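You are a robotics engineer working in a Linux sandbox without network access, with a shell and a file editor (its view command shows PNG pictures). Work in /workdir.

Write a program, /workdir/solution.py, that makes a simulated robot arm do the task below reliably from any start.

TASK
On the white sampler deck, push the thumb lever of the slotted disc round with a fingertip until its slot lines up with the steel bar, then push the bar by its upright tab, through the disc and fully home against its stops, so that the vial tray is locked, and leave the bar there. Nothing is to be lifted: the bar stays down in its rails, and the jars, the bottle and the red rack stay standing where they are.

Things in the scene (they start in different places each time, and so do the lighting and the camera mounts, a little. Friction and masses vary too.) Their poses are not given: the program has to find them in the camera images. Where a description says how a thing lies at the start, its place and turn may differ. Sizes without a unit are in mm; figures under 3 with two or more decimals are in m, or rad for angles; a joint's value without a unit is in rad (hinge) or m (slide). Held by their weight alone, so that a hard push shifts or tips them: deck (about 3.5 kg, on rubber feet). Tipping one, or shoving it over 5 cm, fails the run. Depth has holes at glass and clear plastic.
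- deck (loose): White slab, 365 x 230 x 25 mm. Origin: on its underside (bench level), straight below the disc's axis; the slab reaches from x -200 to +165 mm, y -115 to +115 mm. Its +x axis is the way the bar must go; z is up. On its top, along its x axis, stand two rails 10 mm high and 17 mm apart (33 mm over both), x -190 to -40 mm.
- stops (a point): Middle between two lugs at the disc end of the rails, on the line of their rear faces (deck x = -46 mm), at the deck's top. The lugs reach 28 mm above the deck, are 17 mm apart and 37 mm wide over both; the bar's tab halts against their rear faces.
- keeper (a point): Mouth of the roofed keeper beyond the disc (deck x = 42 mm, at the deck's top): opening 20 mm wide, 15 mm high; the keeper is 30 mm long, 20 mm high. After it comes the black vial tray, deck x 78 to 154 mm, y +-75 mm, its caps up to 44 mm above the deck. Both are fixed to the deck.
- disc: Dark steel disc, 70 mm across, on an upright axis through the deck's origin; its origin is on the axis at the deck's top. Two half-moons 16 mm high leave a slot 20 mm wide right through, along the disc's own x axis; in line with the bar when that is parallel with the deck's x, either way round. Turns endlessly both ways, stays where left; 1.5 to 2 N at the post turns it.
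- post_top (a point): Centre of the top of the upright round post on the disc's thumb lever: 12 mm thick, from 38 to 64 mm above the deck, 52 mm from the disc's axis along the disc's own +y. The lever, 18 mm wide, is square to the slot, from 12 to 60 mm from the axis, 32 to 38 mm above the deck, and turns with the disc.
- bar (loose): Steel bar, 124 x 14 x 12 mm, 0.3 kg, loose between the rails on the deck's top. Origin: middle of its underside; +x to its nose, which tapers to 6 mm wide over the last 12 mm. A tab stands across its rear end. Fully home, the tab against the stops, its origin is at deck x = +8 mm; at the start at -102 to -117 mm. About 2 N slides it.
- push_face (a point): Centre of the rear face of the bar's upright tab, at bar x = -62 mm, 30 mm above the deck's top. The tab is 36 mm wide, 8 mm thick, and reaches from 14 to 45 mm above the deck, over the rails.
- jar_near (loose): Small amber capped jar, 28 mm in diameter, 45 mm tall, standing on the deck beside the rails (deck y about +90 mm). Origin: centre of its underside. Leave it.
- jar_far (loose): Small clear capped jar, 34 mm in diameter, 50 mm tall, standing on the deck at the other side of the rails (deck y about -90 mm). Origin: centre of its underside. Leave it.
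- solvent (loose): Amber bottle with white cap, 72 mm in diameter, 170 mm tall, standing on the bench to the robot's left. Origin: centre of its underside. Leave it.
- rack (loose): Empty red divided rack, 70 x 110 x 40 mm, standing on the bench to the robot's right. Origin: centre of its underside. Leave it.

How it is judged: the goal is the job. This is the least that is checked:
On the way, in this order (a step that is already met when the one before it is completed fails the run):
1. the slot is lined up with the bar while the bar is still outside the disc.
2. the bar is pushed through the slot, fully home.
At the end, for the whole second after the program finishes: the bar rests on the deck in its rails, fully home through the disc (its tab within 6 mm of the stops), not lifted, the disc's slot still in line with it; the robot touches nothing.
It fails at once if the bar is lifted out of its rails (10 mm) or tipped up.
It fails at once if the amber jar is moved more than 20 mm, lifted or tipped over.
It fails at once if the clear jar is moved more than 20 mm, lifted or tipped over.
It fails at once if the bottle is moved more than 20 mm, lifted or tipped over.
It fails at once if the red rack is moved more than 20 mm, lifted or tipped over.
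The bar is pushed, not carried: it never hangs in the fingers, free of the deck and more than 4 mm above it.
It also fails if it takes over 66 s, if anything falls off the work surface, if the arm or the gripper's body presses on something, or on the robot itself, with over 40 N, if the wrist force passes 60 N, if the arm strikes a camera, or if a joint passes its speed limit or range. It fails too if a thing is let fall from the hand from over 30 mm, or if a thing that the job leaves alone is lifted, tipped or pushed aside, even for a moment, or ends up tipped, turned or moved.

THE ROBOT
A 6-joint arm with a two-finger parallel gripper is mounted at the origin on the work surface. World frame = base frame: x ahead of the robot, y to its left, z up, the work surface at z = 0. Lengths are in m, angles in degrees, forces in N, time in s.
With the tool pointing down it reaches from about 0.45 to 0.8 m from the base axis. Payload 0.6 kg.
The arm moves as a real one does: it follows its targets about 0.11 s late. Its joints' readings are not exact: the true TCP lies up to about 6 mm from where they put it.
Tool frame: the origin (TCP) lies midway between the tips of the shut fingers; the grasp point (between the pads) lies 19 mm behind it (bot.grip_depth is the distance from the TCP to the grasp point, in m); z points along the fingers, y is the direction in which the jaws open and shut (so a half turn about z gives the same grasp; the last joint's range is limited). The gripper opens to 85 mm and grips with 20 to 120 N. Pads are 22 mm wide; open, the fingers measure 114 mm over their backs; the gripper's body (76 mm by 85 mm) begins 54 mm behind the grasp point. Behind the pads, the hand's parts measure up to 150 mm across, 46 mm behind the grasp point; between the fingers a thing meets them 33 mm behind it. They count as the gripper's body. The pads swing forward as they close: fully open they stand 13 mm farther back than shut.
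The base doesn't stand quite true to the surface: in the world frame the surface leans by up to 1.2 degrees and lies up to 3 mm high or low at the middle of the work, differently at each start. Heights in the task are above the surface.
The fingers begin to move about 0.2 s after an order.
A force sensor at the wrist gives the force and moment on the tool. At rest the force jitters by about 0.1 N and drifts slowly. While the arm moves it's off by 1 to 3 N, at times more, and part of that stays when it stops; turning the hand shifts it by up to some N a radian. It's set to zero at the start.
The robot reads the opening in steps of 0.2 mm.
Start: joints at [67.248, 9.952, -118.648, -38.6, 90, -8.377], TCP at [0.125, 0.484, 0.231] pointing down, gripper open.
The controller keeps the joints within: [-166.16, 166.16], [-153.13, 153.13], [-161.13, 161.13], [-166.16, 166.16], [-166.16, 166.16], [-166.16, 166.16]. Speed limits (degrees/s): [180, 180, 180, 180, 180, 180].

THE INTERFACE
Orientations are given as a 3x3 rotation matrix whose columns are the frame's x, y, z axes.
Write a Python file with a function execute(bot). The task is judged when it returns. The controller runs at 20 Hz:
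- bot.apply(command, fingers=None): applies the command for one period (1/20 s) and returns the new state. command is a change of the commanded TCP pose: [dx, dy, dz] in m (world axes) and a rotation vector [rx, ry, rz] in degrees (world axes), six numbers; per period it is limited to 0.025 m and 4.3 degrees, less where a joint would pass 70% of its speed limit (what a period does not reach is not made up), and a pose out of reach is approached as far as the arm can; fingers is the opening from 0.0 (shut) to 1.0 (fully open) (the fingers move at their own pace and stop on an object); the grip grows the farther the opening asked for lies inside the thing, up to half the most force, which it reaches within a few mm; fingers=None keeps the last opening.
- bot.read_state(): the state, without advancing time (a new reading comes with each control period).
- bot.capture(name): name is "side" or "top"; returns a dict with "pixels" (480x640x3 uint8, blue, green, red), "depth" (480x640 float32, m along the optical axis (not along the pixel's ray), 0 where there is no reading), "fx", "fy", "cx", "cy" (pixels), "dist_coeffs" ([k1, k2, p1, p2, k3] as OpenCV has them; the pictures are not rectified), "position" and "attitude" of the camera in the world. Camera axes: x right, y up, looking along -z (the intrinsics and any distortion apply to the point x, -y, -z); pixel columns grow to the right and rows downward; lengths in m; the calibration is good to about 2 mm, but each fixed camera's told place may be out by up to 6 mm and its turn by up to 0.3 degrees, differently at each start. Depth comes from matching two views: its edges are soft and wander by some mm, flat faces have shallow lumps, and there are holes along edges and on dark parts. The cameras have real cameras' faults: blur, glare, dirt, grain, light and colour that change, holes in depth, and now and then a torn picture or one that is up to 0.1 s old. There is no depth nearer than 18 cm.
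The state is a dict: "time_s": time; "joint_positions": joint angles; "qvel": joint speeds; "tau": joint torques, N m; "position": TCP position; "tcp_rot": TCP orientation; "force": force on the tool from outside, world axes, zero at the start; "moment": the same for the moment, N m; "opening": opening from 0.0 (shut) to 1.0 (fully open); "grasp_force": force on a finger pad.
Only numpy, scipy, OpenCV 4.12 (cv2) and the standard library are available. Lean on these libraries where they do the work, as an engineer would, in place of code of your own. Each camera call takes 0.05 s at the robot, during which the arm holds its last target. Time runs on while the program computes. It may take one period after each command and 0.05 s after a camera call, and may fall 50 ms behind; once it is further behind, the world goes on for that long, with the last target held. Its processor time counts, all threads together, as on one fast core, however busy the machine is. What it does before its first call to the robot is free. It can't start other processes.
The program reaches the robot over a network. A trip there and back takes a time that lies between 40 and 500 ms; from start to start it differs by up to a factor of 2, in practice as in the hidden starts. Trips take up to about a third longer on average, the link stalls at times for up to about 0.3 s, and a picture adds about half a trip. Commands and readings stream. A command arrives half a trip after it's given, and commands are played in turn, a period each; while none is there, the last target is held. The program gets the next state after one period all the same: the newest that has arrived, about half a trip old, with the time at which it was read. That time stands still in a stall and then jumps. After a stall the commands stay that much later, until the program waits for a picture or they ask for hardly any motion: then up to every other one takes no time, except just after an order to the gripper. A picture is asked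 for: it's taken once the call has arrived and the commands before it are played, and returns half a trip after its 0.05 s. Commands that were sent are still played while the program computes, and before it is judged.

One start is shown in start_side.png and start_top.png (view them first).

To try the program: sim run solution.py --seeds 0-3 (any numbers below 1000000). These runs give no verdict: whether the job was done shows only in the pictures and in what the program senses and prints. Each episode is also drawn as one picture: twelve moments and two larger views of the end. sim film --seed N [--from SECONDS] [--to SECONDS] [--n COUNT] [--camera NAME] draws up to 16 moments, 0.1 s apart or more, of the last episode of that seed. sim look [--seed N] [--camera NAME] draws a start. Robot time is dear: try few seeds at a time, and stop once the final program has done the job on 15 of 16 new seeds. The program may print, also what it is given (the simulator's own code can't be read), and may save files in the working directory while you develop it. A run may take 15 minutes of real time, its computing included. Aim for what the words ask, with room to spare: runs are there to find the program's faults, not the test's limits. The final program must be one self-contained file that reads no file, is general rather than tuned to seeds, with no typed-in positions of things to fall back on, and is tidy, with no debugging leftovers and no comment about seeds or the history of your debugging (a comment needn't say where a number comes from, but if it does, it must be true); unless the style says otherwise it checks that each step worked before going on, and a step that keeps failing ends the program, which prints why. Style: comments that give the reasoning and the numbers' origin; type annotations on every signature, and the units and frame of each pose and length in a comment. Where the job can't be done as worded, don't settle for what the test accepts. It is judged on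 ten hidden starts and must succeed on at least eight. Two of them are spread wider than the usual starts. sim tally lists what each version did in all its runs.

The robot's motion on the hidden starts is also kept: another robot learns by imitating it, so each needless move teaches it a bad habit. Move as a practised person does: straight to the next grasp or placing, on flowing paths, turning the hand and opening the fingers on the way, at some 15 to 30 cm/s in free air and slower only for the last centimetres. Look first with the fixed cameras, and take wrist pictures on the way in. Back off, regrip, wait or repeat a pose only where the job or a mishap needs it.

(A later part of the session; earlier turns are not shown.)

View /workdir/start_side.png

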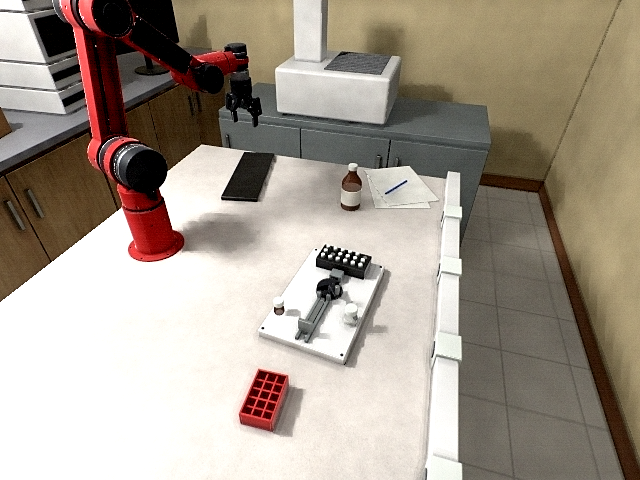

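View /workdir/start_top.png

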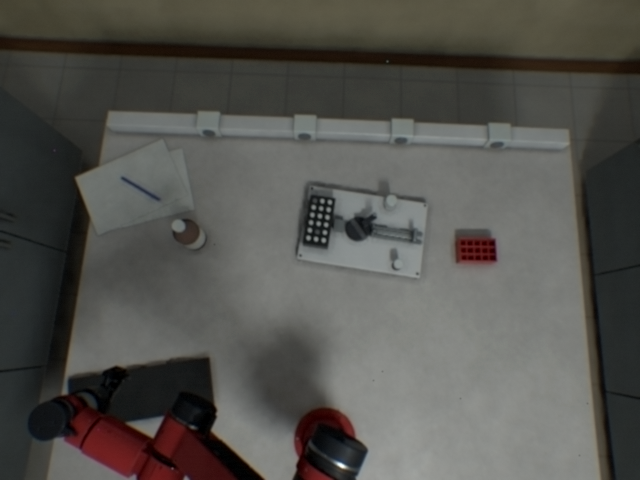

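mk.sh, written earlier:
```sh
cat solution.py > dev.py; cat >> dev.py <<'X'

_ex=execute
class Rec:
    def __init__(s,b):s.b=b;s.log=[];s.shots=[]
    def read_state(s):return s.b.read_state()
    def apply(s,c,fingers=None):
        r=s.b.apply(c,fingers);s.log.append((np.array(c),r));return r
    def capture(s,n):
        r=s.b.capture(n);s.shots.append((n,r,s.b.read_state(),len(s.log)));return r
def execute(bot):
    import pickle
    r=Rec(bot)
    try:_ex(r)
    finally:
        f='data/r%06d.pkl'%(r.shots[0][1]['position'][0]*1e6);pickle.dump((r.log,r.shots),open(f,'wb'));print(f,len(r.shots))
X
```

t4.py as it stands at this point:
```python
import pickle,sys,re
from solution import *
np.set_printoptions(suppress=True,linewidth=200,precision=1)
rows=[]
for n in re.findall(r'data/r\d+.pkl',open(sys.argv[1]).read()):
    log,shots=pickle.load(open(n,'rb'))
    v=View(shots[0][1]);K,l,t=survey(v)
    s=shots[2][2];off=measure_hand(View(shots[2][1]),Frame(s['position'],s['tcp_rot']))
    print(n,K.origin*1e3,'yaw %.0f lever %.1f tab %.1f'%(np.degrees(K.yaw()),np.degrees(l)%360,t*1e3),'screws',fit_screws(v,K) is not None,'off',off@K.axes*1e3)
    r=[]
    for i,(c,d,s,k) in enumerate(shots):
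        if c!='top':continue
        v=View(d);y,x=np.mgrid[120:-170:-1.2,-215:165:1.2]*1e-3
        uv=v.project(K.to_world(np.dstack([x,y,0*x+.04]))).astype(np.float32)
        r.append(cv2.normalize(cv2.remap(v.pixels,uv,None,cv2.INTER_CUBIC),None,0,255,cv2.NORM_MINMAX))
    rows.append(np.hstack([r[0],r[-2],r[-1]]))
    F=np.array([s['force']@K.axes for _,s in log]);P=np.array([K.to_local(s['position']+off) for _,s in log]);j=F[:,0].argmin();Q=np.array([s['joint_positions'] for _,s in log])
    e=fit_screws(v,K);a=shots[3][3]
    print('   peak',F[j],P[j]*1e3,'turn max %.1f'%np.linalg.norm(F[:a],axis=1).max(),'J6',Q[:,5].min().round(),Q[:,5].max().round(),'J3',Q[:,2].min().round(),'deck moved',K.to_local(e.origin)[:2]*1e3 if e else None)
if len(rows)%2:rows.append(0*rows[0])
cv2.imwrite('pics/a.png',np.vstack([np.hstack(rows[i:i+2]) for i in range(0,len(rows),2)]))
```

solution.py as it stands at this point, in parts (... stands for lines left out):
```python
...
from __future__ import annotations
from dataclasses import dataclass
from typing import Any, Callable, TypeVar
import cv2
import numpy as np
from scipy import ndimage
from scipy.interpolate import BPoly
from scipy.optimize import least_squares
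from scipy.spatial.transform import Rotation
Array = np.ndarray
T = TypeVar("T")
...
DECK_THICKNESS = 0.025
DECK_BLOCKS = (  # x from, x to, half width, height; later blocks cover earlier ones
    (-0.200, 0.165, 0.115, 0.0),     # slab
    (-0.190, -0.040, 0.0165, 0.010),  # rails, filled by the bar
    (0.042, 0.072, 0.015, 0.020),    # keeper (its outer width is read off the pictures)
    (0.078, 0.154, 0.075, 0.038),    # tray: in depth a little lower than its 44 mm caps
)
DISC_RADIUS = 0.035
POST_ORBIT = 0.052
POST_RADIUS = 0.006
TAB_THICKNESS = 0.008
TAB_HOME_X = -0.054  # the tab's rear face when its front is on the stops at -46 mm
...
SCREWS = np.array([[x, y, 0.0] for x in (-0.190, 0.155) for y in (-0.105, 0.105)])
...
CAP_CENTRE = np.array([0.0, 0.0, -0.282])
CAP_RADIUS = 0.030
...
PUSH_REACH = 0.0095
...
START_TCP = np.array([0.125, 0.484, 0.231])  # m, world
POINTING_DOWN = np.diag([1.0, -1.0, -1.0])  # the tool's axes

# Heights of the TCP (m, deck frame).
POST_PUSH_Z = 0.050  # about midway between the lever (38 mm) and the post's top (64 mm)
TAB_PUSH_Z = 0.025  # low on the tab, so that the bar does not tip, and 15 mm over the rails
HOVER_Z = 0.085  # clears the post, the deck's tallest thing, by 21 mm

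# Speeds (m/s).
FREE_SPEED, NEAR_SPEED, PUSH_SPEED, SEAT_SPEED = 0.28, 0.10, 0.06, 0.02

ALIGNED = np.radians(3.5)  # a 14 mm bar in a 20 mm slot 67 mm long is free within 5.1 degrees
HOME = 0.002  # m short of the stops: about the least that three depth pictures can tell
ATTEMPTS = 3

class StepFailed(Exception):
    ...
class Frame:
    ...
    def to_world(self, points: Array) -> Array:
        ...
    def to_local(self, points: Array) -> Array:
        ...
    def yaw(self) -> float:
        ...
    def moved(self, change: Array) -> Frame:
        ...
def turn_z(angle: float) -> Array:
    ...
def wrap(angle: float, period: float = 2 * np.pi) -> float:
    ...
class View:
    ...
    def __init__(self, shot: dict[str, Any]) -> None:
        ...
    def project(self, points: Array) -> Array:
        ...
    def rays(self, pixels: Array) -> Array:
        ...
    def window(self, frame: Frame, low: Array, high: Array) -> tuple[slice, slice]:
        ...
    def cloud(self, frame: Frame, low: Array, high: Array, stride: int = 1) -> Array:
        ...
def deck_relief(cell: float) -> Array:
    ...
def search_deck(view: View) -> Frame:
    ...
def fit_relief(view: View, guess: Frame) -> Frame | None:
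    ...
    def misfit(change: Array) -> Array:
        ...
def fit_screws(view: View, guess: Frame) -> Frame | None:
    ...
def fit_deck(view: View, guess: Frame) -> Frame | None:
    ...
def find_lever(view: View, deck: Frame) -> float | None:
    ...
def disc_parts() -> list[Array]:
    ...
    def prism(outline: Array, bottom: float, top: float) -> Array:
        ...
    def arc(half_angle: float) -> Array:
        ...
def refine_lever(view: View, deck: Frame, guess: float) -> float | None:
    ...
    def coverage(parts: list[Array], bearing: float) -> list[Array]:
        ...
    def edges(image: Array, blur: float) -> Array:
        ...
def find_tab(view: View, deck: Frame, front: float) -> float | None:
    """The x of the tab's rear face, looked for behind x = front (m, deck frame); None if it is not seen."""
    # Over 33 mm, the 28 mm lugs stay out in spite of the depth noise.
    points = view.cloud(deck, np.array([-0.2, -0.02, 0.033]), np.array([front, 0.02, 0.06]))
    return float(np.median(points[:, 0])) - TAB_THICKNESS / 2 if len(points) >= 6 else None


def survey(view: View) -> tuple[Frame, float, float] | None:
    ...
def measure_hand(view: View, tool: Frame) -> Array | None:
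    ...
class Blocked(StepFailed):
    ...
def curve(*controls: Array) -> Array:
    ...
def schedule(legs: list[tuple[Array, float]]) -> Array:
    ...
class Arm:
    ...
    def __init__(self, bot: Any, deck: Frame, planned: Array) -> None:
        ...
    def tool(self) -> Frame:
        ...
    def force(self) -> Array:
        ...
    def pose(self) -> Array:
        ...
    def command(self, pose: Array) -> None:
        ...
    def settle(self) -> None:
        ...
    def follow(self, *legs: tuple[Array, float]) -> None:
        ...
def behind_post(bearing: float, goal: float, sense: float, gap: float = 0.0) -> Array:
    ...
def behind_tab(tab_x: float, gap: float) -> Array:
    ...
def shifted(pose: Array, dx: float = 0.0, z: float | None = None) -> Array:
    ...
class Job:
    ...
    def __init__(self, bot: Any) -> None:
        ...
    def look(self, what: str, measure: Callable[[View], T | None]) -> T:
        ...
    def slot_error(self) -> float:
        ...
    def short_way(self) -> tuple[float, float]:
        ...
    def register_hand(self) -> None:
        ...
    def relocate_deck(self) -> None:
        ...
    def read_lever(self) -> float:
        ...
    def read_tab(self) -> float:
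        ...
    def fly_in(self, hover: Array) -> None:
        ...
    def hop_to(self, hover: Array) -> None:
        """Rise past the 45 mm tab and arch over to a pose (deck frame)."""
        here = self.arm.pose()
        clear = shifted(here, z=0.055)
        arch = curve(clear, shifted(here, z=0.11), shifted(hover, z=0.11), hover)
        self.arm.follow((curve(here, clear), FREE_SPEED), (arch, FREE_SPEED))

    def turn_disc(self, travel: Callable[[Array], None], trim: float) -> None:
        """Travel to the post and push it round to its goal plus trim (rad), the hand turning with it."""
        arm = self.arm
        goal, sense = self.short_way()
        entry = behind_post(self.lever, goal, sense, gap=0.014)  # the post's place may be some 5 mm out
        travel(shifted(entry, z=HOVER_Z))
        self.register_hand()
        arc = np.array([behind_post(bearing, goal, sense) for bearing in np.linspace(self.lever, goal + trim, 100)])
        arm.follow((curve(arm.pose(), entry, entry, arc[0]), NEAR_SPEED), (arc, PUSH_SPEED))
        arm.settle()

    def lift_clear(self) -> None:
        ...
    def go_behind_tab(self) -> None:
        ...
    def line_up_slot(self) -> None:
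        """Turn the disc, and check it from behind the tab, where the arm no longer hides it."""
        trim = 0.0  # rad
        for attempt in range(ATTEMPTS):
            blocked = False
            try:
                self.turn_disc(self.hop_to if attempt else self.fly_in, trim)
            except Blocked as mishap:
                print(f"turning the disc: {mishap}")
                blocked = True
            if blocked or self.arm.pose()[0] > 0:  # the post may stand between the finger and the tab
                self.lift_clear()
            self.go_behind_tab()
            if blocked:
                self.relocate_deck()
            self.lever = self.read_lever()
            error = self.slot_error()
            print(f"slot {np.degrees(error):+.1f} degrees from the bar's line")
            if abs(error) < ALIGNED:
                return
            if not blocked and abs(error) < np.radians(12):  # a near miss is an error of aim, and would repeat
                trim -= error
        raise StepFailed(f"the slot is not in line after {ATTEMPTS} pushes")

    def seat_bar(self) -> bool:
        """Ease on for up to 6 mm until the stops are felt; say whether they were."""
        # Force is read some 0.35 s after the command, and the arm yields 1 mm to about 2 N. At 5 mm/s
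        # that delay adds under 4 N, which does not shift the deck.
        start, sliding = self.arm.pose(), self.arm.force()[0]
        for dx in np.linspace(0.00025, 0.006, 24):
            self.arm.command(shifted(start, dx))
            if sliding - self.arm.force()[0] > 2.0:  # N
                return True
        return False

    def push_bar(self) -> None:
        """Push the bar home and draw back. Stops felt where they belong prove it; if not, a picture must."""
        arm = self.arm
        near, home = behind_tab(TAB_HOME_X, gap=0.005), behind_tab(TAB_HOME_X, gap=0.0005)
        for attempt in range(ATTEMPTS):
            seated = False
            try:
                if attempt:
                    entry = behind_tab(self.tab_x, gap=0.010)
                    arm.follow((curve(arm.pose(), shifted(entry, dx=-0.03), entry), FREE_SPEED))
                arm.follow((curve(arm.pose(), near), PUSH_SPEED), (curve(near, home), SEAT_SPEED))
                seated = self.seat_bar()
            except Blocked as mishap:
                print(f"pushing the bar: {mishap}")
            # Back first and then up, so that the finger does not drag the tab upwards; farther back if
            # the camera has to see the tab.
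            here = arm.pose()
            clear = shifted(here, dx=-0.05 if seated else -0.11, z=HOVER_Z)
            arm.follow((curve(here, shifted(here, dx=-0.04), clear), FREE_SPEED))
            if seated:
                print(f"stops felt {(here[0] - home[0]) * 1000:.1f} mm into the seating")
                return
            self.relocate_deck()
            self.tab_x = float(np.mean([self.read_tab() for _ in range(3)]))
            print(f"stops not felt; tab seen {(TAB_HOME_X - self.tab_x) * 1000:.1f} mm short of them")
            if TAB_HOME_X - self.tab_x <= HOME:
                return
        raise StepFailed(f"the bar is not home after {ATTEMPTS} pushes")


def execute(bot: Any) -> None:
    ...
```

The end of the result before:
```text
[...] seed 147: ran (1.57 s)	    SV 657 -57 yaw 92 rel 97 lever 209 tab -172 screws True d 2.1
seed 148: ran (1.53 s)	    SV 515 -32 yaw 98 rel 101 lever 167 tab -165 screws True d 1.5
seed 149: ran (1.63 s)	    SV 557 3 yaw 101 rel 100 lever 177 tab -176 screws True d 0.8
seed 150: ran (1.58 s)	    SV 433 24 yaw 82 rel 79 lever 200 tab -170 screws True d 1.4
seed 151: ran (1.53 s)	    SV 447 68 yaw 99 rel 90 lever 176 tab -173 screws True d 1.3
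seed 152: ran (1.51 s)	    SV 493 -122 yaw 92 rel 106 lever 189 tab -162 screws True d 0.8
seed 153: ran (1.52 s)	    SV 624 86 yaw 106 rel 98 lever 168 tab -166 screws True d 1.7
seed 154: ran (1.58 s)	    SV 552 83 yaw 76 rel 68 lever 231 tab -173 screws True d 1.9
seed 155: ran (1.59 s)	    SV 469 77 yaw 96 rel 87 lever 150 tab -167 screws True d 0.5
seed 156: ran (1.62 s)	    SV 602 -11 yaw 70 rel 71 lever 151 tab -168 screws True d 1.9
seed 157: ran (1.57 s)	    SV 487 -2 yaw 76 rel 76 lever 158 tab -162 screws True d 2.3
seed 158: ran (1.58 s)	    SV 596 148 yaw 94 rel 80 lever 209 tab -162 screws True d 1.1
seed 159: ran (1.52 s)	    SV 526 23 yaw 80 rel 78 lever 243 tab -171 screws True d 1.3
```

```bash
cd /workdir; cat > g2.py <<'E'
import pickle
def execute(bot):
    pickle.dump({'top':[bot.capture('top') for i in range(4)],'side':[bot.capture('side') for i in range(2)]},open('data/s100.pkl','wb'))
E
sim run g2.py --seeds 100; cat > t5.py <<'E'
from solution import *
import pickle,p0
D=pickle.load(open('data/s100.pkl','rb'));r=[]
for d in D['top']:
    v=View(d);a=search_deck(v);b=fit_deck(v,a);print(a.origin,np.degrees(a.yaw()),b and (b.origin,find_lever(v,b),find_tab(v,b,-.07)))
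for d in D['top'][:2]+D['side'][:1]:
    v=View(d);u,w=v.project(a.origin).astype(int);e=dict(d);e['depth']=d['depth']+1e-6;z=p0.cloud(e)[:,2].reshape(480,640)
    c=cv2.applyColorMap(np.clip((z+.01)/.11*255,0,255).astype(np.uint8),cv2.COLORMAP_TURBO);c[d['depth']==0]=0
    r.append(np.vstack([cv2.resize(i[w-70:w+70,u-90:u+90],None,fx=3,fy=3,interpolation=cv2.INTER_NEAREST) for i in(d['pixels'],c)]))
cv2.imwrite('pics/a.png',np.hstack(r))
E
python3 t5.py
```

View /workdir/pics/a.png

```text
seed 100: ran (2.89 s)
  peaks (forces smoothed over 0.04 s; joint_speed as a share of its limit): {'wrist_N': 0.43, 'joint_speed': 0.0}
1 run
[ 0.55       -0.056       0.02542163] 66.00232971289003 (array([ 0.54956839, -0.06317206,  0.02586901]), -2.1158785519167633, None)
[ 0.55       -0.064       0.02547726] 72.0022644053268 (array([ 0.54946596, -0.06315797,  0.02586137]), -2.0999954559875773, -0.17012564066523223)
[ 0.55       -0.064       0.02544125] 66.00255200952672 (array([ 0.5494752 , -0.06315168,  0.02586973]), -2.1177790066739943, -0.16911121068597645)
[ 0.55       -0.056       0.02552405] 66.00243265907295 (array([ 0.5495758 , -0.06325573,  0.02585462]), -2.0839242140148415, -0.17018186359722406)
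```

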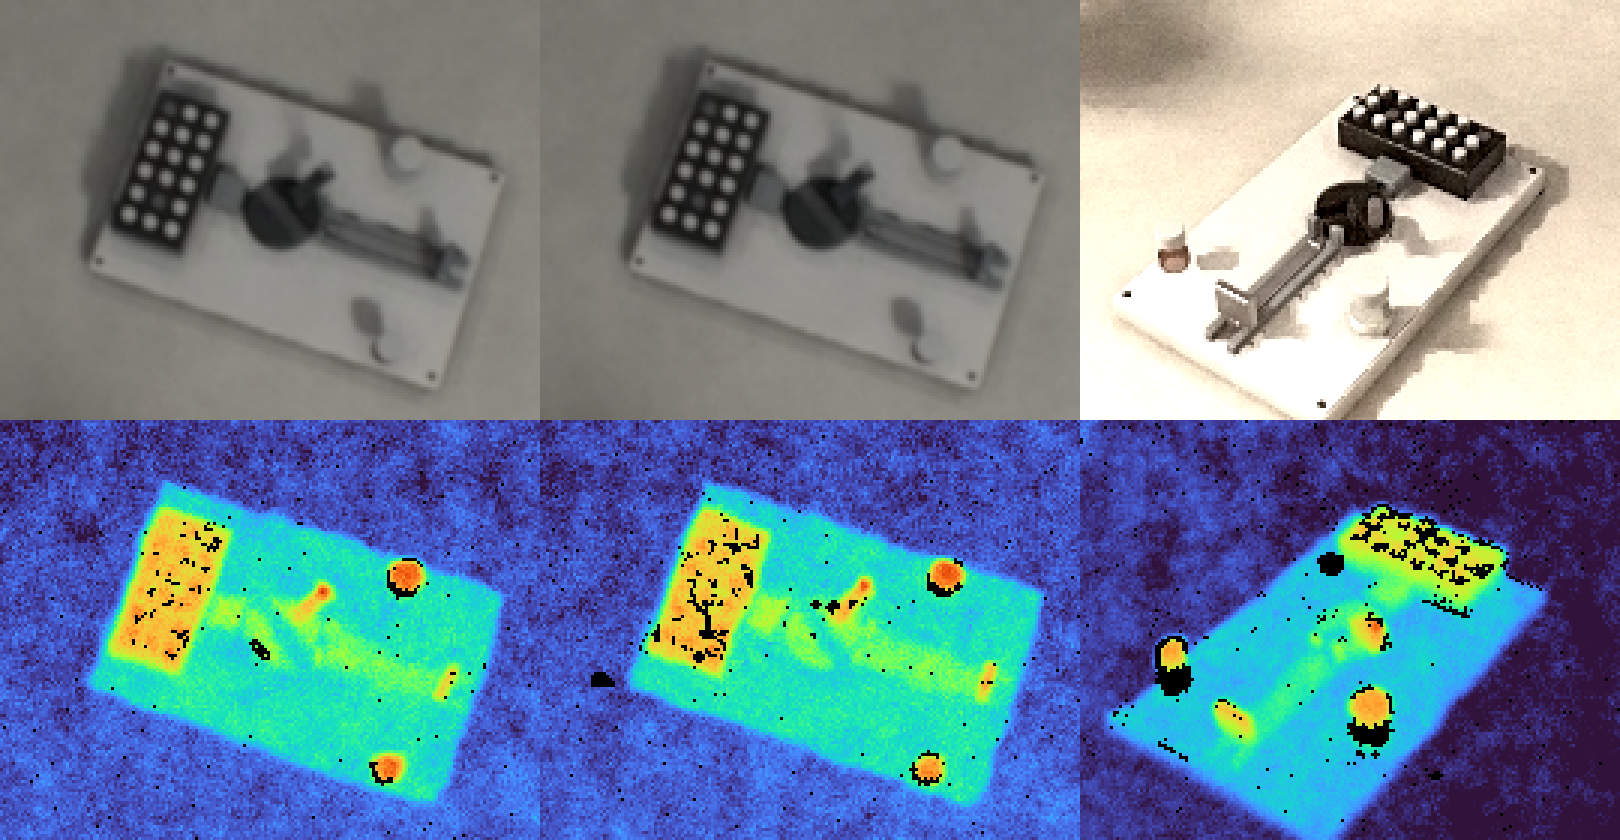

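```bash
cd /workdir; python3 - <<'E'
s=open('solution.py').read()
a='''    # Over 33 mm, the 28 mm lugs stay out in spite of the depth noise.
    points = view.cloud(deck, np.array([-0.2, -0.02, 0.033]), np.array([front, 0.02, 0.06]))
'''
b='''    # Soft depth edges flatten the thin tab by 10 mm or more, so anything well over the bar counts,
    # except where the 28 mm lugs stand.
    points = view.cloud(deck, np.array([-0.2, -0.02, 0.025]), np.array([front, 0.02, 0.06]))
    points = points[(points[:, 0] < TAB_HOME_X) | (points[:, 2] > 0.032)]
'''
assert a in s;open('solution.py','w').write(s.replace(a,b))
m=open('mk.sh').read().replace("    finally:\n","    finally:\n        r.capture('top');r.capture('side')\n");open('mk.sh','w').write(m)
t=open('t4.py').read().replace("    rows.append(np.hstack([r[0],r[-2],r[-1]]))","""    w=View(shots[-1][1]);u,q=w.project(K.to_world(np.array([-.03,0,.03]))).astype(int)
    rows.append(np.hstack([r[0],r[2],cv2.resize(w.pixels[q-42:q+42,u-55:u+55],r[0].shape[1::-1],interpolation=cv2.INTER_CUBIC)]))""");open('t4.py','w').write(t)
E
sh mk.sh; sim run dev.py --seeds 100,103,112,135 | tee o.txt; python3 t4.py o.txt
for k in 0.007 -0.006; do cat solution.py > inj.py; cat >> inj.py <<E
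_m=measure_hand
def measure_hand(v,t):
    r=_m(v,t)
    return None if r is None else r-np.array([0,$k,0])
E
sim run inj.py --seeds 110; done
```

View /workdir/pics/a.png

```text
seed 100: ran (13.25 s, 0.06 s of it while the program computed)
  peaks (forces smoothed over 0.04 s; joint_speed as a share of its limit): {'wrist_N': 7.29, 'joint_speed': 0.32}
  printed:
    slot -0.8 degrees from the bar's line
    stops felt 3.0 mm into the seating
    the tray is locked
    data/r300924.pkl 6
seed 103: ran (13.13 s, 0.05 s of it while the program computed)
  peaks (forces smoothed over 0.04 s; joint_speed as a share of its limit): {'wrist_N': 6.96, 'joint_speed': 0.31}
  printed:
    slot +0.7 degrees from the bar's line
    stops felt 1.2 mm into the seating
    the tray is locked
    data/r268438.pkl 6
seed 112: ran (12.71 s, 0.05 s of it while the program computed)
  peaks (forces smoothed over 0.04 s; joint_speed as a share of its limit): {'wrist_N': 8.86, 'joint_speed': 0.39}
  printed:
    slot -1.2 degrees from the bar's line
    stops felt 1.5 mm into the seating
    the tray is locked
    data/r247821.pkl 6
seed 135: ran (13.78 s, 0.06 s of it while the program computed)
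  peaks (forces smoothed over 0.04 s; joint_speed as a share of its limit): {'wrist_N': 7.1, 'joint_speed': 0.36}
  printed:
    slot +1.4 degrees from the bar's line
    stops felt 2.8 mm into the seating
    the tray is locked
    data/r267822.pkl 6
seed 100 drawn, picture: /workdir/pics/film_88_100.png
seed 103 drawn, picture: /workdir/pics/film_88_103.png
seed 112 drawn, picture: /workdir/pics/film_88_112.png
seed 135 drawn, picture: /workdir/pics/film_88_135.png
4 run
data/r300924.pkl [549.6 -63.2  25.9] yaw 69 lever 238.8 tab -170.5 screws True off [-9.1 -1.9 -0.9]
   peak [-6.9  2.1  2.5] [-63.3   0.4  25.3] turn max 3.4 J6 -102.0 -8.0 J3 -130.0 deck moved [-0.3 -0.1]
data/r268438.pkl [ 427.6 -125.9   18.1] yaw 106 lever 224.0 tab -176.0 screws True off [ 7.  -2.7 -4.2]
   peak [-6.7  0.4 -2.5] [-64.8   0.5  26.1] turn max 3.6 J6 -8.0 90.0 J3 -137.0 deck moved [-0.2 -0.1]
data/r247821.pkl [540.8 116.   28.2] yaw 68 lever 128.3 tab -171.9 screws True off [4.1 1.2 4.2]
   peak [-7.3  2.3  4.7] [-65.   -0.   25.3] turn max 3.8 J6 -106.0 -8.0 J3 -135.0 deck moved [0.  0.1]
data/r267822.pkl [510.1 -33.7  28.4] yaw 112 lever 145.9 tab -176.6 screws True off [-4.2  3.8  3.9]
   peak [-7.1 -1.3 -3. ] [-62.9   0.7  25.6] turn max 4.5 J6 -9.0 52.0 J3 -134.0 deck moved [ 0.  -0.1]
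seed 110: ran (18.27 s)
  peaks (forces smoothed over 0.04 s; joint_speed as a share of its limit): {'wrist_N': 10.88, 'joint_speed': 0.37}
  printed:
    slot -7.1 degrees from the bar's line
    slot +0.8 degrees from the bar's line
    stops felt 0.3 mm into the seating
    the tray is locked
seed 110 drawn, picture: /workdir/pics/film_89_110.png
1 run
seed 110: ran (24.04 s)
  peaks (forces smoothed over 0.04 s; joint_speed as a share of its limit): {'wrist_N': 4.71, 'joint_speed': 0.37}
  printed:
    slot +7.8 degrees from the bar's line
    slot -0.2 degrees from the bar's line
    stops not felt; tab seen 2.7 mm short of them
    stops not felt; tab seen 1.7 mm short of them
    the tray is locked
seed 110 drawn, picture: /workdir/pics/film_90_110.png
1 run
```

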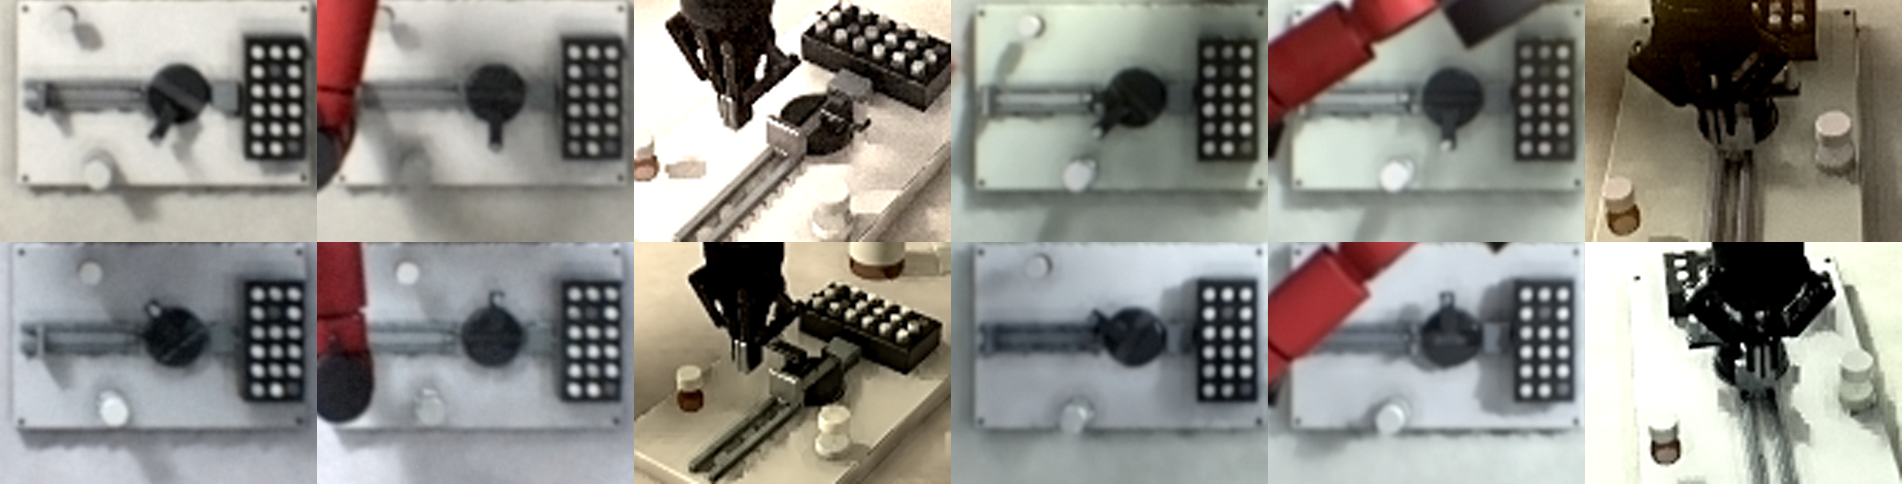

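```bash
cd /workdir; python3 - <<'E'
s=open('solution.py').read()
def rep(a,b):
    global s
    assert s.count(a)==1,a
    s=s.replace(a,b)
rep('''None], trim: float) -> None:
        """Travel to the post and push it round to its goal plus trim (rad), the hand turning with it."""''','''None], register: bool) -> None:
        """Travel to the post, register the hand there if asked, and push the post round, turning with it."""''')
rep("        self.register_hand()\n","        if register:\n            self.register_hand()\n")
rep("goal + trim","goal")
rep("        trim = 0.0  # rad\n","        near_miss = False\n")
rep("self.fly_in, trim)","self.fly_in, register=not near_miss)")
rep('''            if not blocked and abs(error) < np.radians(12):  # a near miss is an error of aim, and would repeat
                trim -= error
''','''            # A near miss is an error of aim, which would repeat; the post's x, 0 when in line, measures it.
            near_miss = not blocked and abs(error) < np.radians(12)
            if near_miss:
                self.arm.deck = self.arm.deck.moved(np.array([-POST_ORBIT * np.cos(self.lever), 0, 0, 0]))
''')
rep("        # that delay adds under 4 N, which does not shift the deck.","        # that delay adds about 4 N, which does not shift the deck.")
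rep('''                print(f"stops felt {(here[0] - home[0]) * 1000:.1f} mm into the seating")''','''                print("the tab is felt against its stops")''')
rep("# Speeds (m/s).","# Speeds (m/s): in free air, closing on a part, pushing it, and over the bar's last 5 mm.")
open('solution.py','w').write(s)
E
cat solution.py > inj.py; cat >> inj.py <<E
_m=measure_hand
def measure_hand(v,t):
    r=_m(v,t)
    return None if r is None else r+np.array([0,.006,0])
E
sim run inj.py --seeds 110; sim run solution.py --seeds 2000-2007 | tee f1.txt; sed -n '/^# -* the job/,$p' solution.py; awk 'length>120' solution.py
```

```text
seed 110: ran (17.47 s)
  peaks (forces smoothed over 0.04 s; joint_speed as a share of its limit): {'wrist_N': 7.36, 'joint_speed': 0.37}
  printed:
    slot +7.8 degrees from the bar's line
    slot -0.5 degrees from the bar's line
    the tab is felt against its stops
    the tray is locked
seed 110 drawn, picture: /workdir/pics/film_91_110.png
1 run
seed 2000: ran (13.59 s)
  peaks (forces smoothed over 0.04 s; joint_speed as a share of its limit): {'wrist_N': 8.15, 'joint_speed': 0.33}
  printed:
    slot -0.8 degrees from the bar's line
    the tab is felt against its stops
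    the tray is locked
seed 2001: ran (12.82 s)
  peaks (forces smoothed over 0.04 s; joint_speed as a share of its limit): {'wrist_N': 5.7, 'joint_speed': 0.37}
  printed:
    slot +1.6 degrees from the bar's line
    the tab is felt against its stops
    the tray is locked
seed 2002: ran (12.86 s)
  peaks (forces smoothed over 0.04 s; joint_speed as a share of its limit): {'wrist_N': 6.83, 'joint_speed': 0.34}
  printed:
    slot +0.6 degrees from the bar's line
    the tab is felt against its stops
    the tray is locked
seed 2003: ran (12.52 s)
  peaks (forces smoothed over 0.04 s; joint_speed as a share of its limit): {'wrist_N': 7.39, 'joint_speed': 0.31}
  printed:
    slot +0.2 degrees from the bar's line
    the tab is felt against its stops
    the tray is locked
seed 2004: ran (13.76 s)
  peaks (forces smoothed over 0.04 s; joint_speed as a share of its limit): {'wrist_N': 6.54, 'joint_speed': 0.33}
  printed:
    slot +1.0 degrees from the bar's line
    the tab is felt against its stops
    the tray is locked
seed 2005: ran (12.23 s)
  peaks (forces smoothed over 0.04 s; joint_speed as a share of its limit): {'wrist_N': 8.14, 'joint_speed': 0.37}
  printed:
    slot -0.4 degrees from the bar's line
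    the tab is felt against its stops
    the tray is locked
seed 2006: ran (12.67 s)
  peaks (forces smoothed over 0.04 s; joint_speed as a share of its limit): {'wrist_N': 6.49, 'joint_speed': 0.38}
  printed:
    slot -0.7 degrees from the bar's line
    the tab is felt against its stops
    the tray is locked
seed 2007: ran (12.33 s)
  peaks (forces smoothed over 0.04 s; joint_speed as a share of its limit): {'wrist_N': 6.17, 'joint_speed': 0.38}
  printed:
    slot -0.1 degrees from the bar's line
    the tab is felt against its stops
    the tray is locked
seed 2000 drawn, picture: /workdir/pics/film_99_2000.png
seed 2001 drawn, picture: /workdir/pics/film_99_2001.png
seed 2002 drawn, picture: /workdir/pics/film_99_2002.png
seed 2003 drawn, picture: /workdir/pics/film_99_2003.png
seed 2004 drawn, picture: /workdir/pics/film_99_2004.png
seed 2005 drawn, picture: /workdir/pics/film_99_2005.png
seed 2006 drawn, picture: /workdir/pics/film_99_2006.png
seed 2007 drawn, picture: /workdir/pics/film_99_2007.png
8 run
# ---------------------------------------------------------------- the job


def behind_post(bearing: float, goal: float, sense: float, gap: float = 0.0) -> Array:
    """The pose (deck frame) with the fingertip square behind the post, a gap (m) from it.

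    The post is at a bearing on its way to the goal (both rad); sense is +1 for anticlockwise, else -1.
    """
    place = turn_z(bearing) @ [POST_ORBIT, -sense * (POST_RADIUS + PUSH_REACH + gap), POST_PUSH_Z]
    return np.r_[place, bearing - goal]


def behind_tab(tab_x: float, gap: float) -> Array:
    """The pose with the fingertip a gap behind a tab whose rear face is at tab_x (m, deck frame)."""
    return np.array([tab_x - PUSH_REACH - gap, 0.0, TAB_PUSH_Z, 0.0])


def shifted(pose: Array, dx: float = 0.0, z: float | None = None) -> Array:
    """The pose moved by dx along the bar and, if given, to the height z (m, deck frame)."""
    return np.array([pose[0] + dx, pose[1], pose[2] if z is None else z, pose[3]])


class Job:
    """The steps of the job, and what is known of the scene."""

    def __init__(self, bot: Any) -> None:
        """Survey the scene while the arm is still out of the way."""
        self.bot = bot
        # The deck as the top camera sees it; the lever's bearing (rad) and the tab's x (m) in its frame.
        self.deck, self.lever, self.tab_x = self.look("the deck with its lever and bar", survey)
        # The two cameras err independently, so until the hand is measured their mean is the better aim.
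        side = fit_relief(View(bot.capture("side")), self.deck) or self.deck
        aim = Frame((self.deck.origin + side.origin) / 2, self.deck.axes)
        goal, sense = self.short_way()
        planned = [behind_post(self.lever, goal, sense), behind_post(goal, goal, sense), behind_tab(self.tab_x, 0)]
        self.arm = Arm(bot, aim, np.array(planned))

    def look(self, what: str, measure: Callable[[View], T | None]) -> T:
        """Measure something in a top picture, taking another if the picture is at fault."""
        for _ in range(5):
            result = measure(View(self.bot.capture("top")))
            if result is not None:
                return result
        raise StepFailed(f"cannot make out {what}")

    def slot_error(self) -> float:
        """The slot's angle to the bar (rad); the lever is square to the slot."""
        return wrap(self.lever - np.pi / 2, np.pi)

    def short_way(self) -> tuple[float, float]:
        """The nearer bearing (rad, deck frame) that lines the slot up, and the sense of the turn to it."""
        return self.lever - self.slot_error(), -np.copysign(1.0, self.slot_error())

    def register_hand(self) -> None:
        """See hand and deck with one camera, so that its error and the arm's drop out of the aim."""
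        self.arm.settle()
        try:
            offset = self.look("the hand", lambda view: measure_hand(view, self.arm.tool()))  # m, world axes
            self.arm.deck = Frame(self.deck.origin - offset, self.deck.axes)
        except StepFailed as failure:
            print(f"{failure}: keeping the present aim, as the slot is checked afterwards")

    def relocate_deck(self) -> None:
        """Follow the deck, which a hard contact may have shifted."""
        deck = self.look("the deck", lambda view: fit_deck(view, self.deck))
        self.arm.deck = Frame(self.arm.deck.origin + deck.origin - self.deck.origin, deck.axes)
        self.deck = deck

    def read_lever(self) -> float:
        """The lever's bearing (rad, deck frame): from colour, or failing that from several depth pictures."""
        rough = []
        for _ in range(5):
            view = View(self.bot.capture("top"))
            guess = find_lever(view, self.deck)
            if guess is not None:
                fine = refine_lever(view, self.deck, guess)
                if fine is not None:
                    return fine
                rough.append(guess)
        if not rough:
            raise StepFailed("cannot make out the lever")
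        return float(np.median(np.unwrap(rough)))

    def read_tab(self) -> float:
        """The x of the tab's rear face (m, deck frame), once the lever is off the rails."""
        return self.look("the bar's tab", lambda view: find_tab(view, self.deck, front=-0.03))

    def fly_in(self, hover: Array) -> None:
        """Swing round the base to a pose (deck frame), staying high until past the 170 mm bottle."""
        arm = self.arm
        start = arm.pose()
        via = shifted((start + hover) / 2, z=start[2])
        # The straight line may cut inside the arm's reach, so the curve is drawn out towards 0.5 m.
        middle = arm.deck.to_world(via[:3])  # m, world
        middle[:2] *= max(1.0, 0.5 / np.hypot(*middle[:2]))
        via[:3] = arm.deck.to_local(middle)
        arm.follow((curve(start, via, shifted(hover, z=start[2]), hover), FREE_SPEED))

    def hop_to(self, hover: Array) -> None:
        """Rise past the 45 mm tab and arch over to a pose (deck frame)."""
        here = self.arm.pose()
        clear = shifted(here, z=0.055)
        arch = curve(clear, shifted(here, z=0.11), shifted(hover, z=0.11), hover)
        self.arm.follow((curve(here, clear), FREE_SPEED), (arch, FREE_SPEED))

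    def turn_disc(self, travel: Callable[[Array], None], register: bool) -> None:
        """Travel to the post, register the hand there if asked, and push the post round, turning with it."""
        arm = self.arm
        goal, sense = self.short_way()
        entry = behind_post(self.lever, goal, sense, gap=0.014)  # the post's place may be some 5 mm out
        travel(shifted(entry, z=HOVER_Z))
        if register:
            self.register_hand()
        arc = np.array([behind_post(bearing, goal, sense) for bearing in np.linspace(self.lever, goal, 100)])
        arm.follow((curve(arm.pose(), entry, entry, arc[0]), NEAR_SPEED), (arc, PUSH_SPEED))
        arm.settle()

    def lift_clear(self) -> None:
        """Rise above the post, easing 10 mm away from its side."""
        here = self.arm.pose()
        away = shifted(here, dx=np.copysign(0.01, here[0]))
        self.arm.follow((curve(here, away, shifted(away, z=HOVER_Z)), NEAR_SPEED))

    def go_behind_tab(self) -> None:
        """Draw back from the post, arch over the 45 mm tab and come down behind it."""
        here, entry = self.arm.pose(), behind_tab(self.tab_x, gap=0.010)
        above = shifted(entry, z=0.055)
        arch = curve(here, shifted(here, dx=-0.04), shifted(entry, z=0.09), above)
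        self.arm.follow((arch, FREE_SPEED), (curve(above, entry), NEAR_SPEED))

    def line_up_slot(self) -> None:
        """Turn the disc, and check it from behind the tab, where the arm no longer hides it."""
        near_miss = False
        for attempt in range(ATTEMPTS):
            blocked = False
            try:
                self.turn_disc(self.hop_to if attempt else self.fly_in, register=not near_miss)
            except Blocked as mishap:
                print(f"turning the disc: {mishap}")
                blocked = True
            if blocked or self.arm.pose()[0] > 0:  # the post may stand between the finger and the tab
                self.lift_clear()
            self.go_behind_tab()
            if blocked:
                self.relocate_deck()
            self.lever = self.read_lever()
            error = self.slot_error()
            print(f"slot {np.degrees(error):+.1f} degrees from the bar's line")
            if abs(error) < ALIGNED:
                return
            # A near miss is an error of aim, which would repeat; the post's x, 0 when in line, measures it.
            near_miss = not blocked and abs(error) < np.radians(12)
            if near_miss:
                self.arm.deck = self.arm.deck.moved(np.array([-POST_ORBIT * np.cos(self.lever), 0, 0, 0]))
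        raise StepFailed(f"the slot is not in line after {ATTEMPTS} pushes")

    def seat_bar(self) -> bool:
        """Ease on for up to 6 mm until the stops are felt; say whether they were."""
        # Force is read some 0.35 s after the command, and the arm yields 1 mm to about 2 N. At 5 mm/s
        # that delay adds about 4 N, which does not shift the deck.
        start, sliding = self.arm.pose(), self.arm.force()[0]
        for dx in np.linspace(0.00025, 0.006, 24):
            self.arm.command(shifted(start, dx))
            if sliding - self.arm.force()[0] > 2.0:  # N
                return True
        return False

    def push_bar(self) -> None:
        """Push the bar home and draw back. Stops felt where they belong prove it; if not, a picture must."""
        arm = self.arm
        near, home = behind_tab(TAB_HOME_X, gap=0.005), behind_tab(TAB_HOME_X, gap=0.0005)
        for attempt in range(ATTEMPTS):
            seated = False
            try:
                if attempt:
                    entry = behind_tab(self.tab_x, gap=0.010)
                    arm.follow((curve(arm.pose(), shifted(entry, dx=-0.03), entry), FREE_SPEED))
                arm.follow((curve(arm.pose(), near), PUSH_SPEED), (curve(near, home), SEAT_SPEED))
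                seated = self.seat_bar()
            except Blocked as mishap:
                print(f"pushing the bar: {mishap}")
            # Back first and then up, so that the finger does not drag the tab upwards; farther back if
            # the camera has to see the tab.
            here = arm.pose()
            clear = shifted(here, dx=-0.05 if seated else -0.11, z=HOVER_Z)
            arm.follow((curve(here, shifted(here, dx=-0.04), clear), FREE_SPEED))
            if seated:
                print("the tab is felt against its stops")
                return
            self.relocate_deck()
            self.tab_x = float(np.mean([self.read_tab() for _ in range(3)]))
            print(f"stops not felt; tab seen {(TAB_HOME_X - self.tab_x) * 1000:.1f} mm short of them")
            if TAB_HOME_X - self.tab_x <= HOME:
                return
        raise StepFailed(f"the bar is not home after {ATTEMPTS} pushes")


def execute(bot: Any) -> None:
    """Line the slot up with the bar, then push the bar home."""
    cv2.setNumThreads(1)  # every thread's time is charged
    try:
        job = Job(bot)
        job.line_up_slot()
        job.push_bar()
        print("the tray is locked")
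    except StepFailed as failure:
        print(f"stopped: {failure}")
```

```bash
cd /workdir; sim run solution.py --seeds 2008-2015 | tee f2.txt | grep -v drawn; python3 - <<'E'
import cv2,re,numpy as np
fs=re.findall(r'/workdir/pics/\S+png',open('f1.txt').read()+open('f2.txt').read())
t=[]
for f in fs:
    i=cv2.imread(f);t.append(np.hstack([i[800:1030,130:480],i[820:1050,730:1030]]))
t+=[0*t[0]]*2
cv2.imwrite('pics/a.png',np.vstack([np.hstack(t[i:i+3]) for i in range(0,18,3)]))
E
sim film --seed 2009 --from 1 --to 12 --n 16 --camera side; cp $(ls -t pics/part_*2009.png | head -1) pics/b.png; sim tally
```

View /workdir/pics/a.png

View /workdir/pics/b.png

```text
seed 2008: ran (13.22 s)
  peaks (forces smoothed over 0.04 s; joint_speed as a share of its limit): {'wrist_N': 7.24, 'joint_speed': 0.38}
  printed:
    slot -0.8 degrees from the bar's line
    the tab is felt against its stops
    the tray is locked
seed 2009: ran (12.41 s)
  peaks (forces smoothed over 0.04 s; joint_speed as a share of its limit): {'wrist_N': 8.28, 'joint_speed': 0.38}
  printed:
    slot -1.8 degrees from the bar's line
    the tab is felt against its stops
    the tray is locked
seed 2010: ran (12.76 s)
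  peaks (forces smoothed over 0.04 s; joint_speed as a share of its limit): {'wrist_N': 7.39, 'joint_speed': 0.32}
  printed:
    slot -0.6 degrees from the bar's line
    the tab is felt against its stops
    the tray is locked
seed 2011: ran (13.37 s)
  peaks (forces smoothed over 0.04 s; joint_speed as a share of its limit): {'wrist_N': 7.38, 'joint_speed': 0.34}
  printed:
    slot -1.2 degrees from the bar's line
    the tab is felt against its stops
    the tray is locked
seed 2012: ran (13.9 s)
  peaks (forces smoothed over 0.04 s; joint_speed as a share of its limit): {'wrist_N': 8.48, 'joint_speed': 0.32}
  printed:
    slot -0.6 degrees from the bar's line
    the tab is felt against its stops
    the tray is locked
seed 2013: ran (13.55 s)
  peaks (forces smoothed over 0.04 s; joint_speed as a share of its limit): {'wrist_N': 8.87, 'joint_speed': 0.31}
  printed:
    slot -0.3 degrees from the bar's line
    the tab is felt against its stops
    the tray is locked
seed 2014: ran (12.6 s)
  peaks (forces smoothed over 0.04 s; joint_speed as a share of its limit): {'wrist_N': 6.43, 'joint_speed': 0.32}
  printed:
    slot -0.1 degrees from the bar's line
    the tab is felt against its stops
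    the tray is locked
seed 2015: ran (12.98 s)
  peaks (forces smoothed over 0.04 s; joint_speed as a share of its limit): {'wrist_N': 6.77, 'joint_speed': 0.36}
  printed:
    slot -0.0 degrees from the bar's line
    the tab is felt against its stops
    the tray is locked
8 run
picture: /workdir/pics/part_1_2009.png
version 1, grab.py: 8 runs, on seeds 0-7; peak wrist force 0 N, highest fall 0 mm, largest shift of a thing to be left alone 0 mm
version 2, ex1.py: 2 runs, on seeds 2-3; peak wrist force 18 N, highest fall 0 mm, largest shift of a thing to be left alone 13 mm
version 3, tear.py: 1 runs, on seeds 1; peak wrist force 0 N, highest fall 0 mm, largest shift of a thing to be left alone 0 mm
version 4, dev.py: 6 runs, on seeds 0-5; peak wrist force 18 N, highest fall 0 mm, largest shift of a thing to be left alone 17 mm
version 5, dev.py: 6 runs, on seeds 1,5-9; peak wrist force 7 N, highest fall 0 mm, largest shift of a thing to be left alone 0 mm
version 6, sv.py: 60 runs, on seeds 100-159; peak wrist force 0 N, highest fall 0 mm, largest shift of a thing to be left alone 0 mm
version 7, g2.py: 1 runs, on seeds 100; peak wrist force 0 N, highest fall 0 mm, largest shift of a thing to be left alone 0 mm
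version 8, dev.py: 4 runs, on seeds 100,103,112,135; peak wrist force 9 N, highest fall 0 mm, largest shift of a thing to be left alone 0 mm
version 9, inj.py: 1 runs, on seeds 110; peak wrist force 11 N, highest fall 0 mm, largest shift of a thing to be left alone 0 mm
version 10, inj.py: 1 runs, on seeds 110; peak wrist force 5 N, highest fall 0 mm, largest shift of a thing to be left alone 0 mm
version 11, inj.py: 1 runs, on seeds 110; peak wrist force 7 N, highest fall 0 mm, largest shift of a thing to be left alone 0 mm
version 12, solution.py as it stands: 16 runs, on seeds 2000-2015; peak wrist force 9 N, highest fall 0 mm, largest shift of a thing to be left alone 0 mm
```

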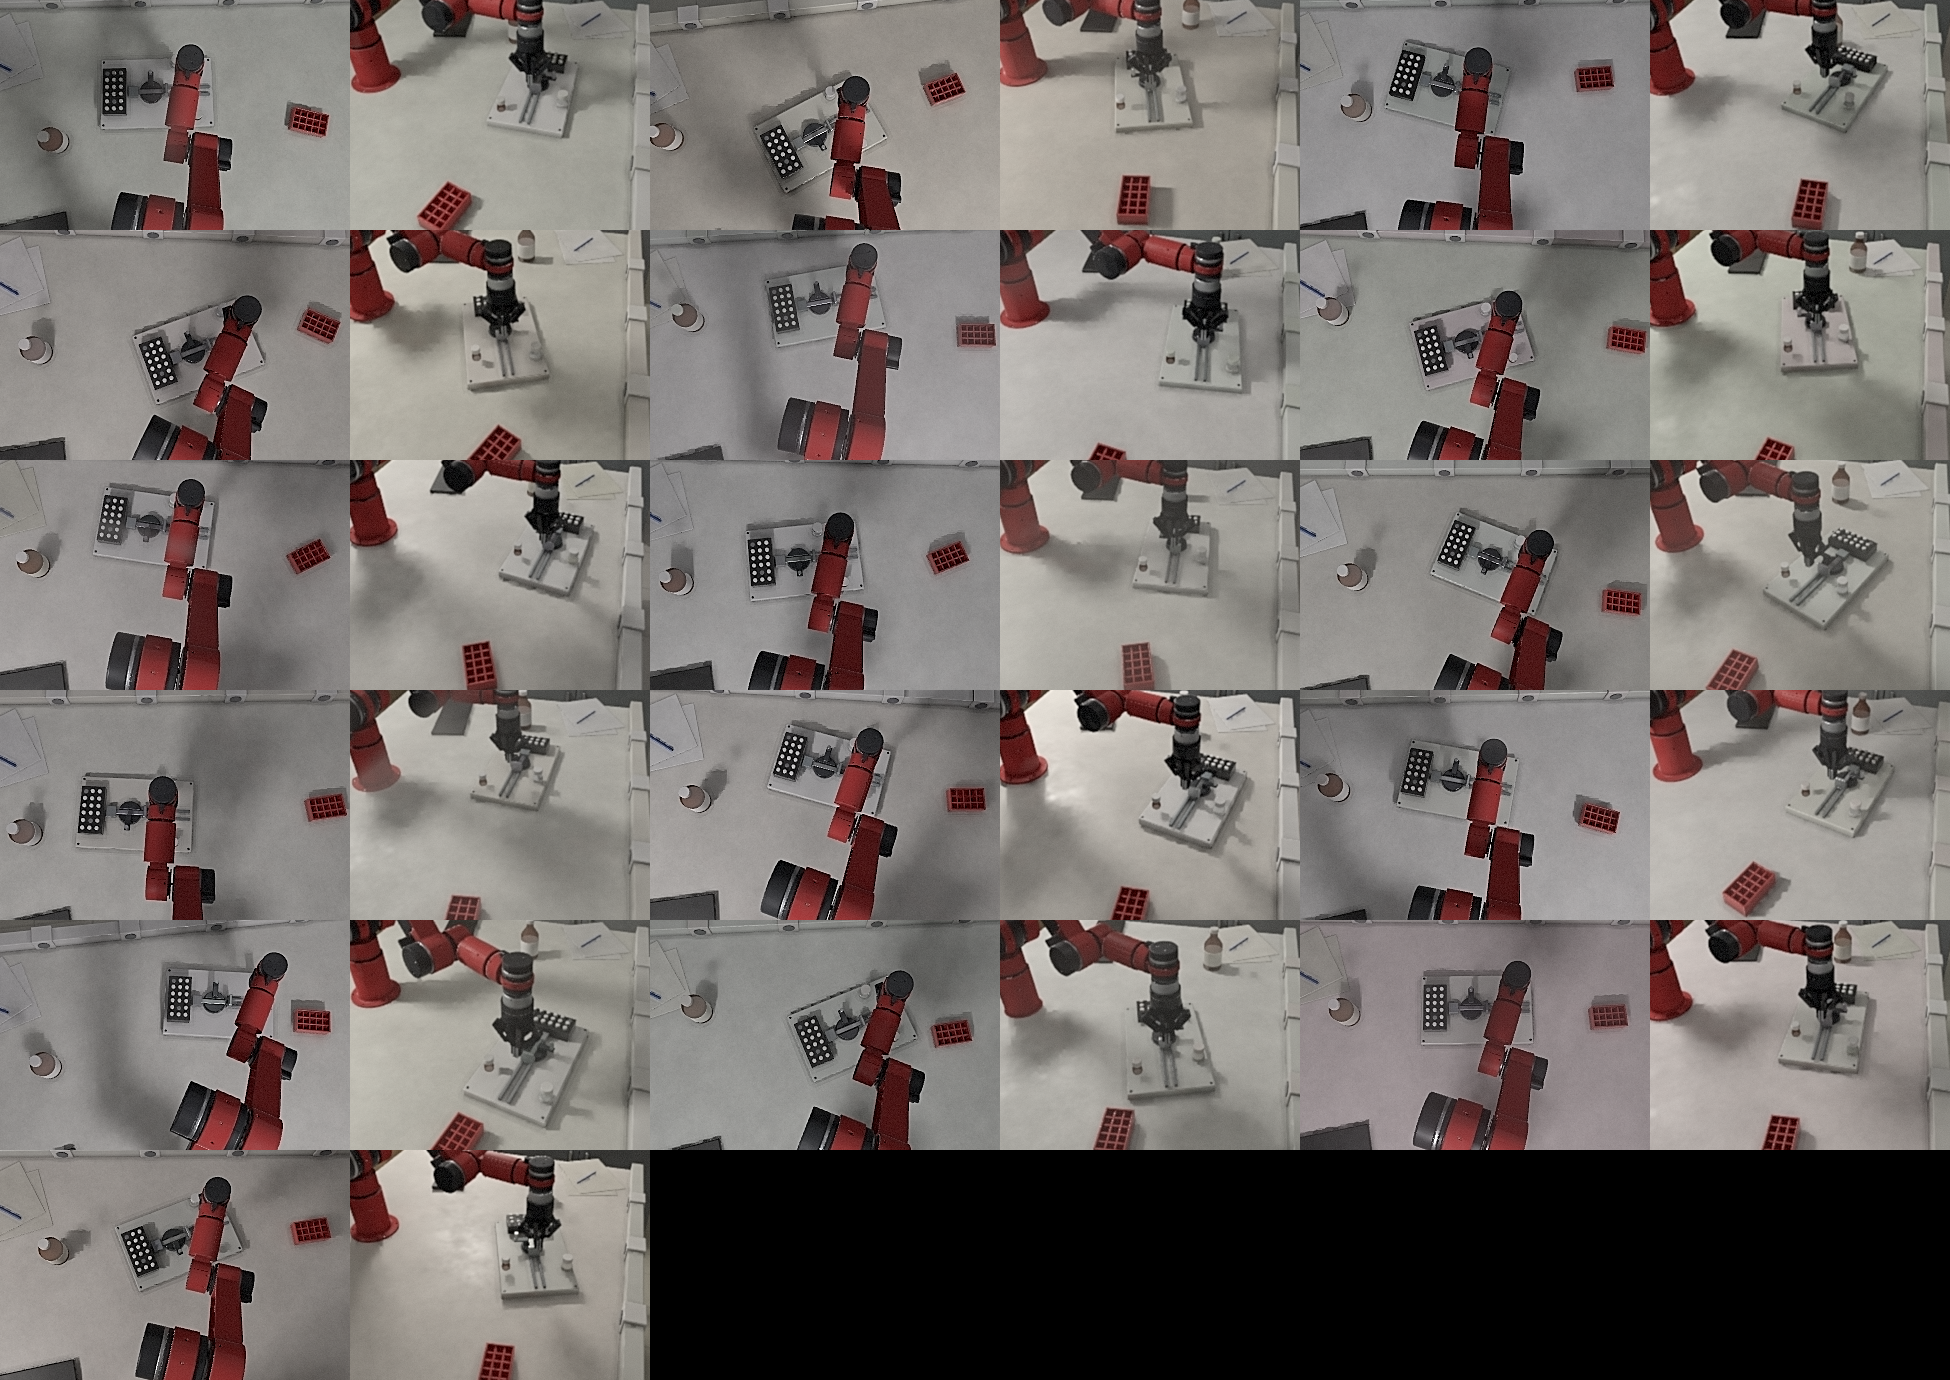

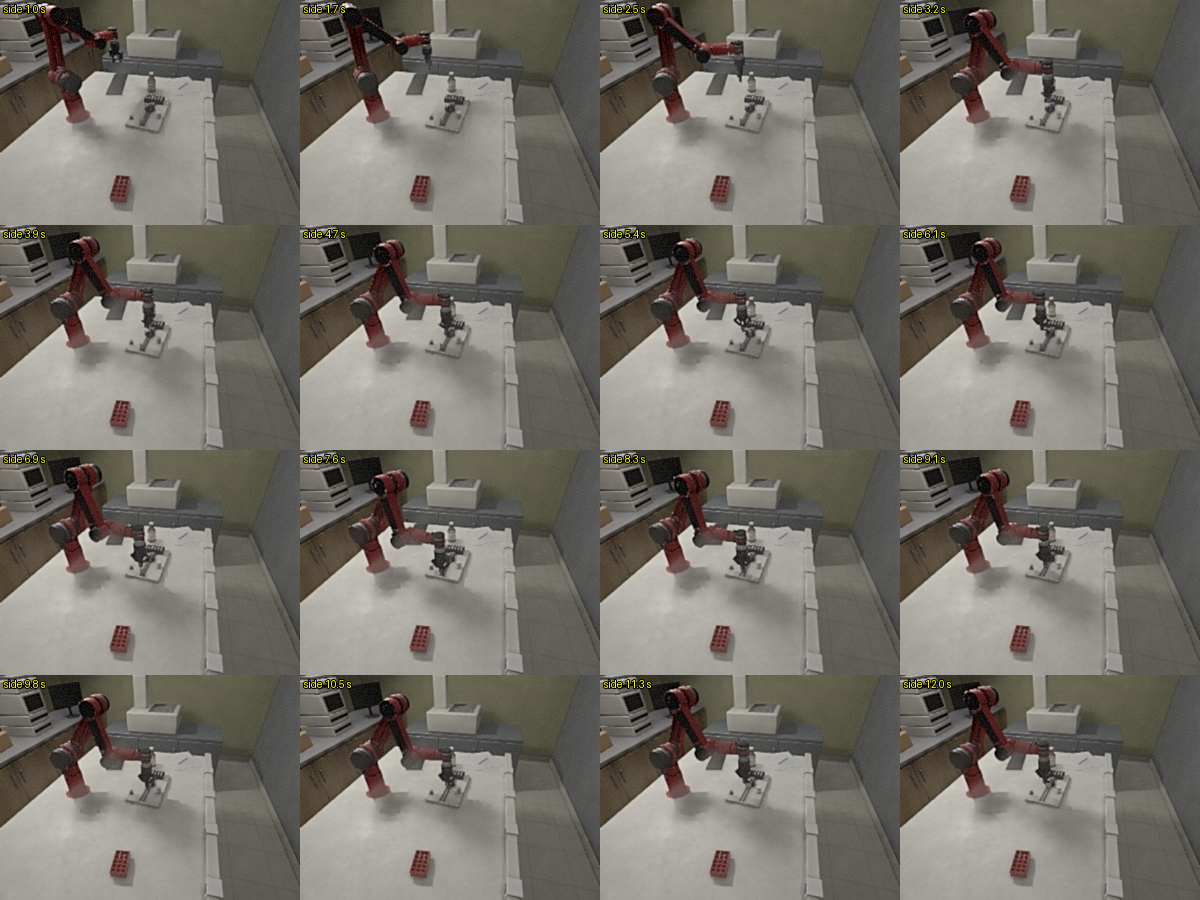

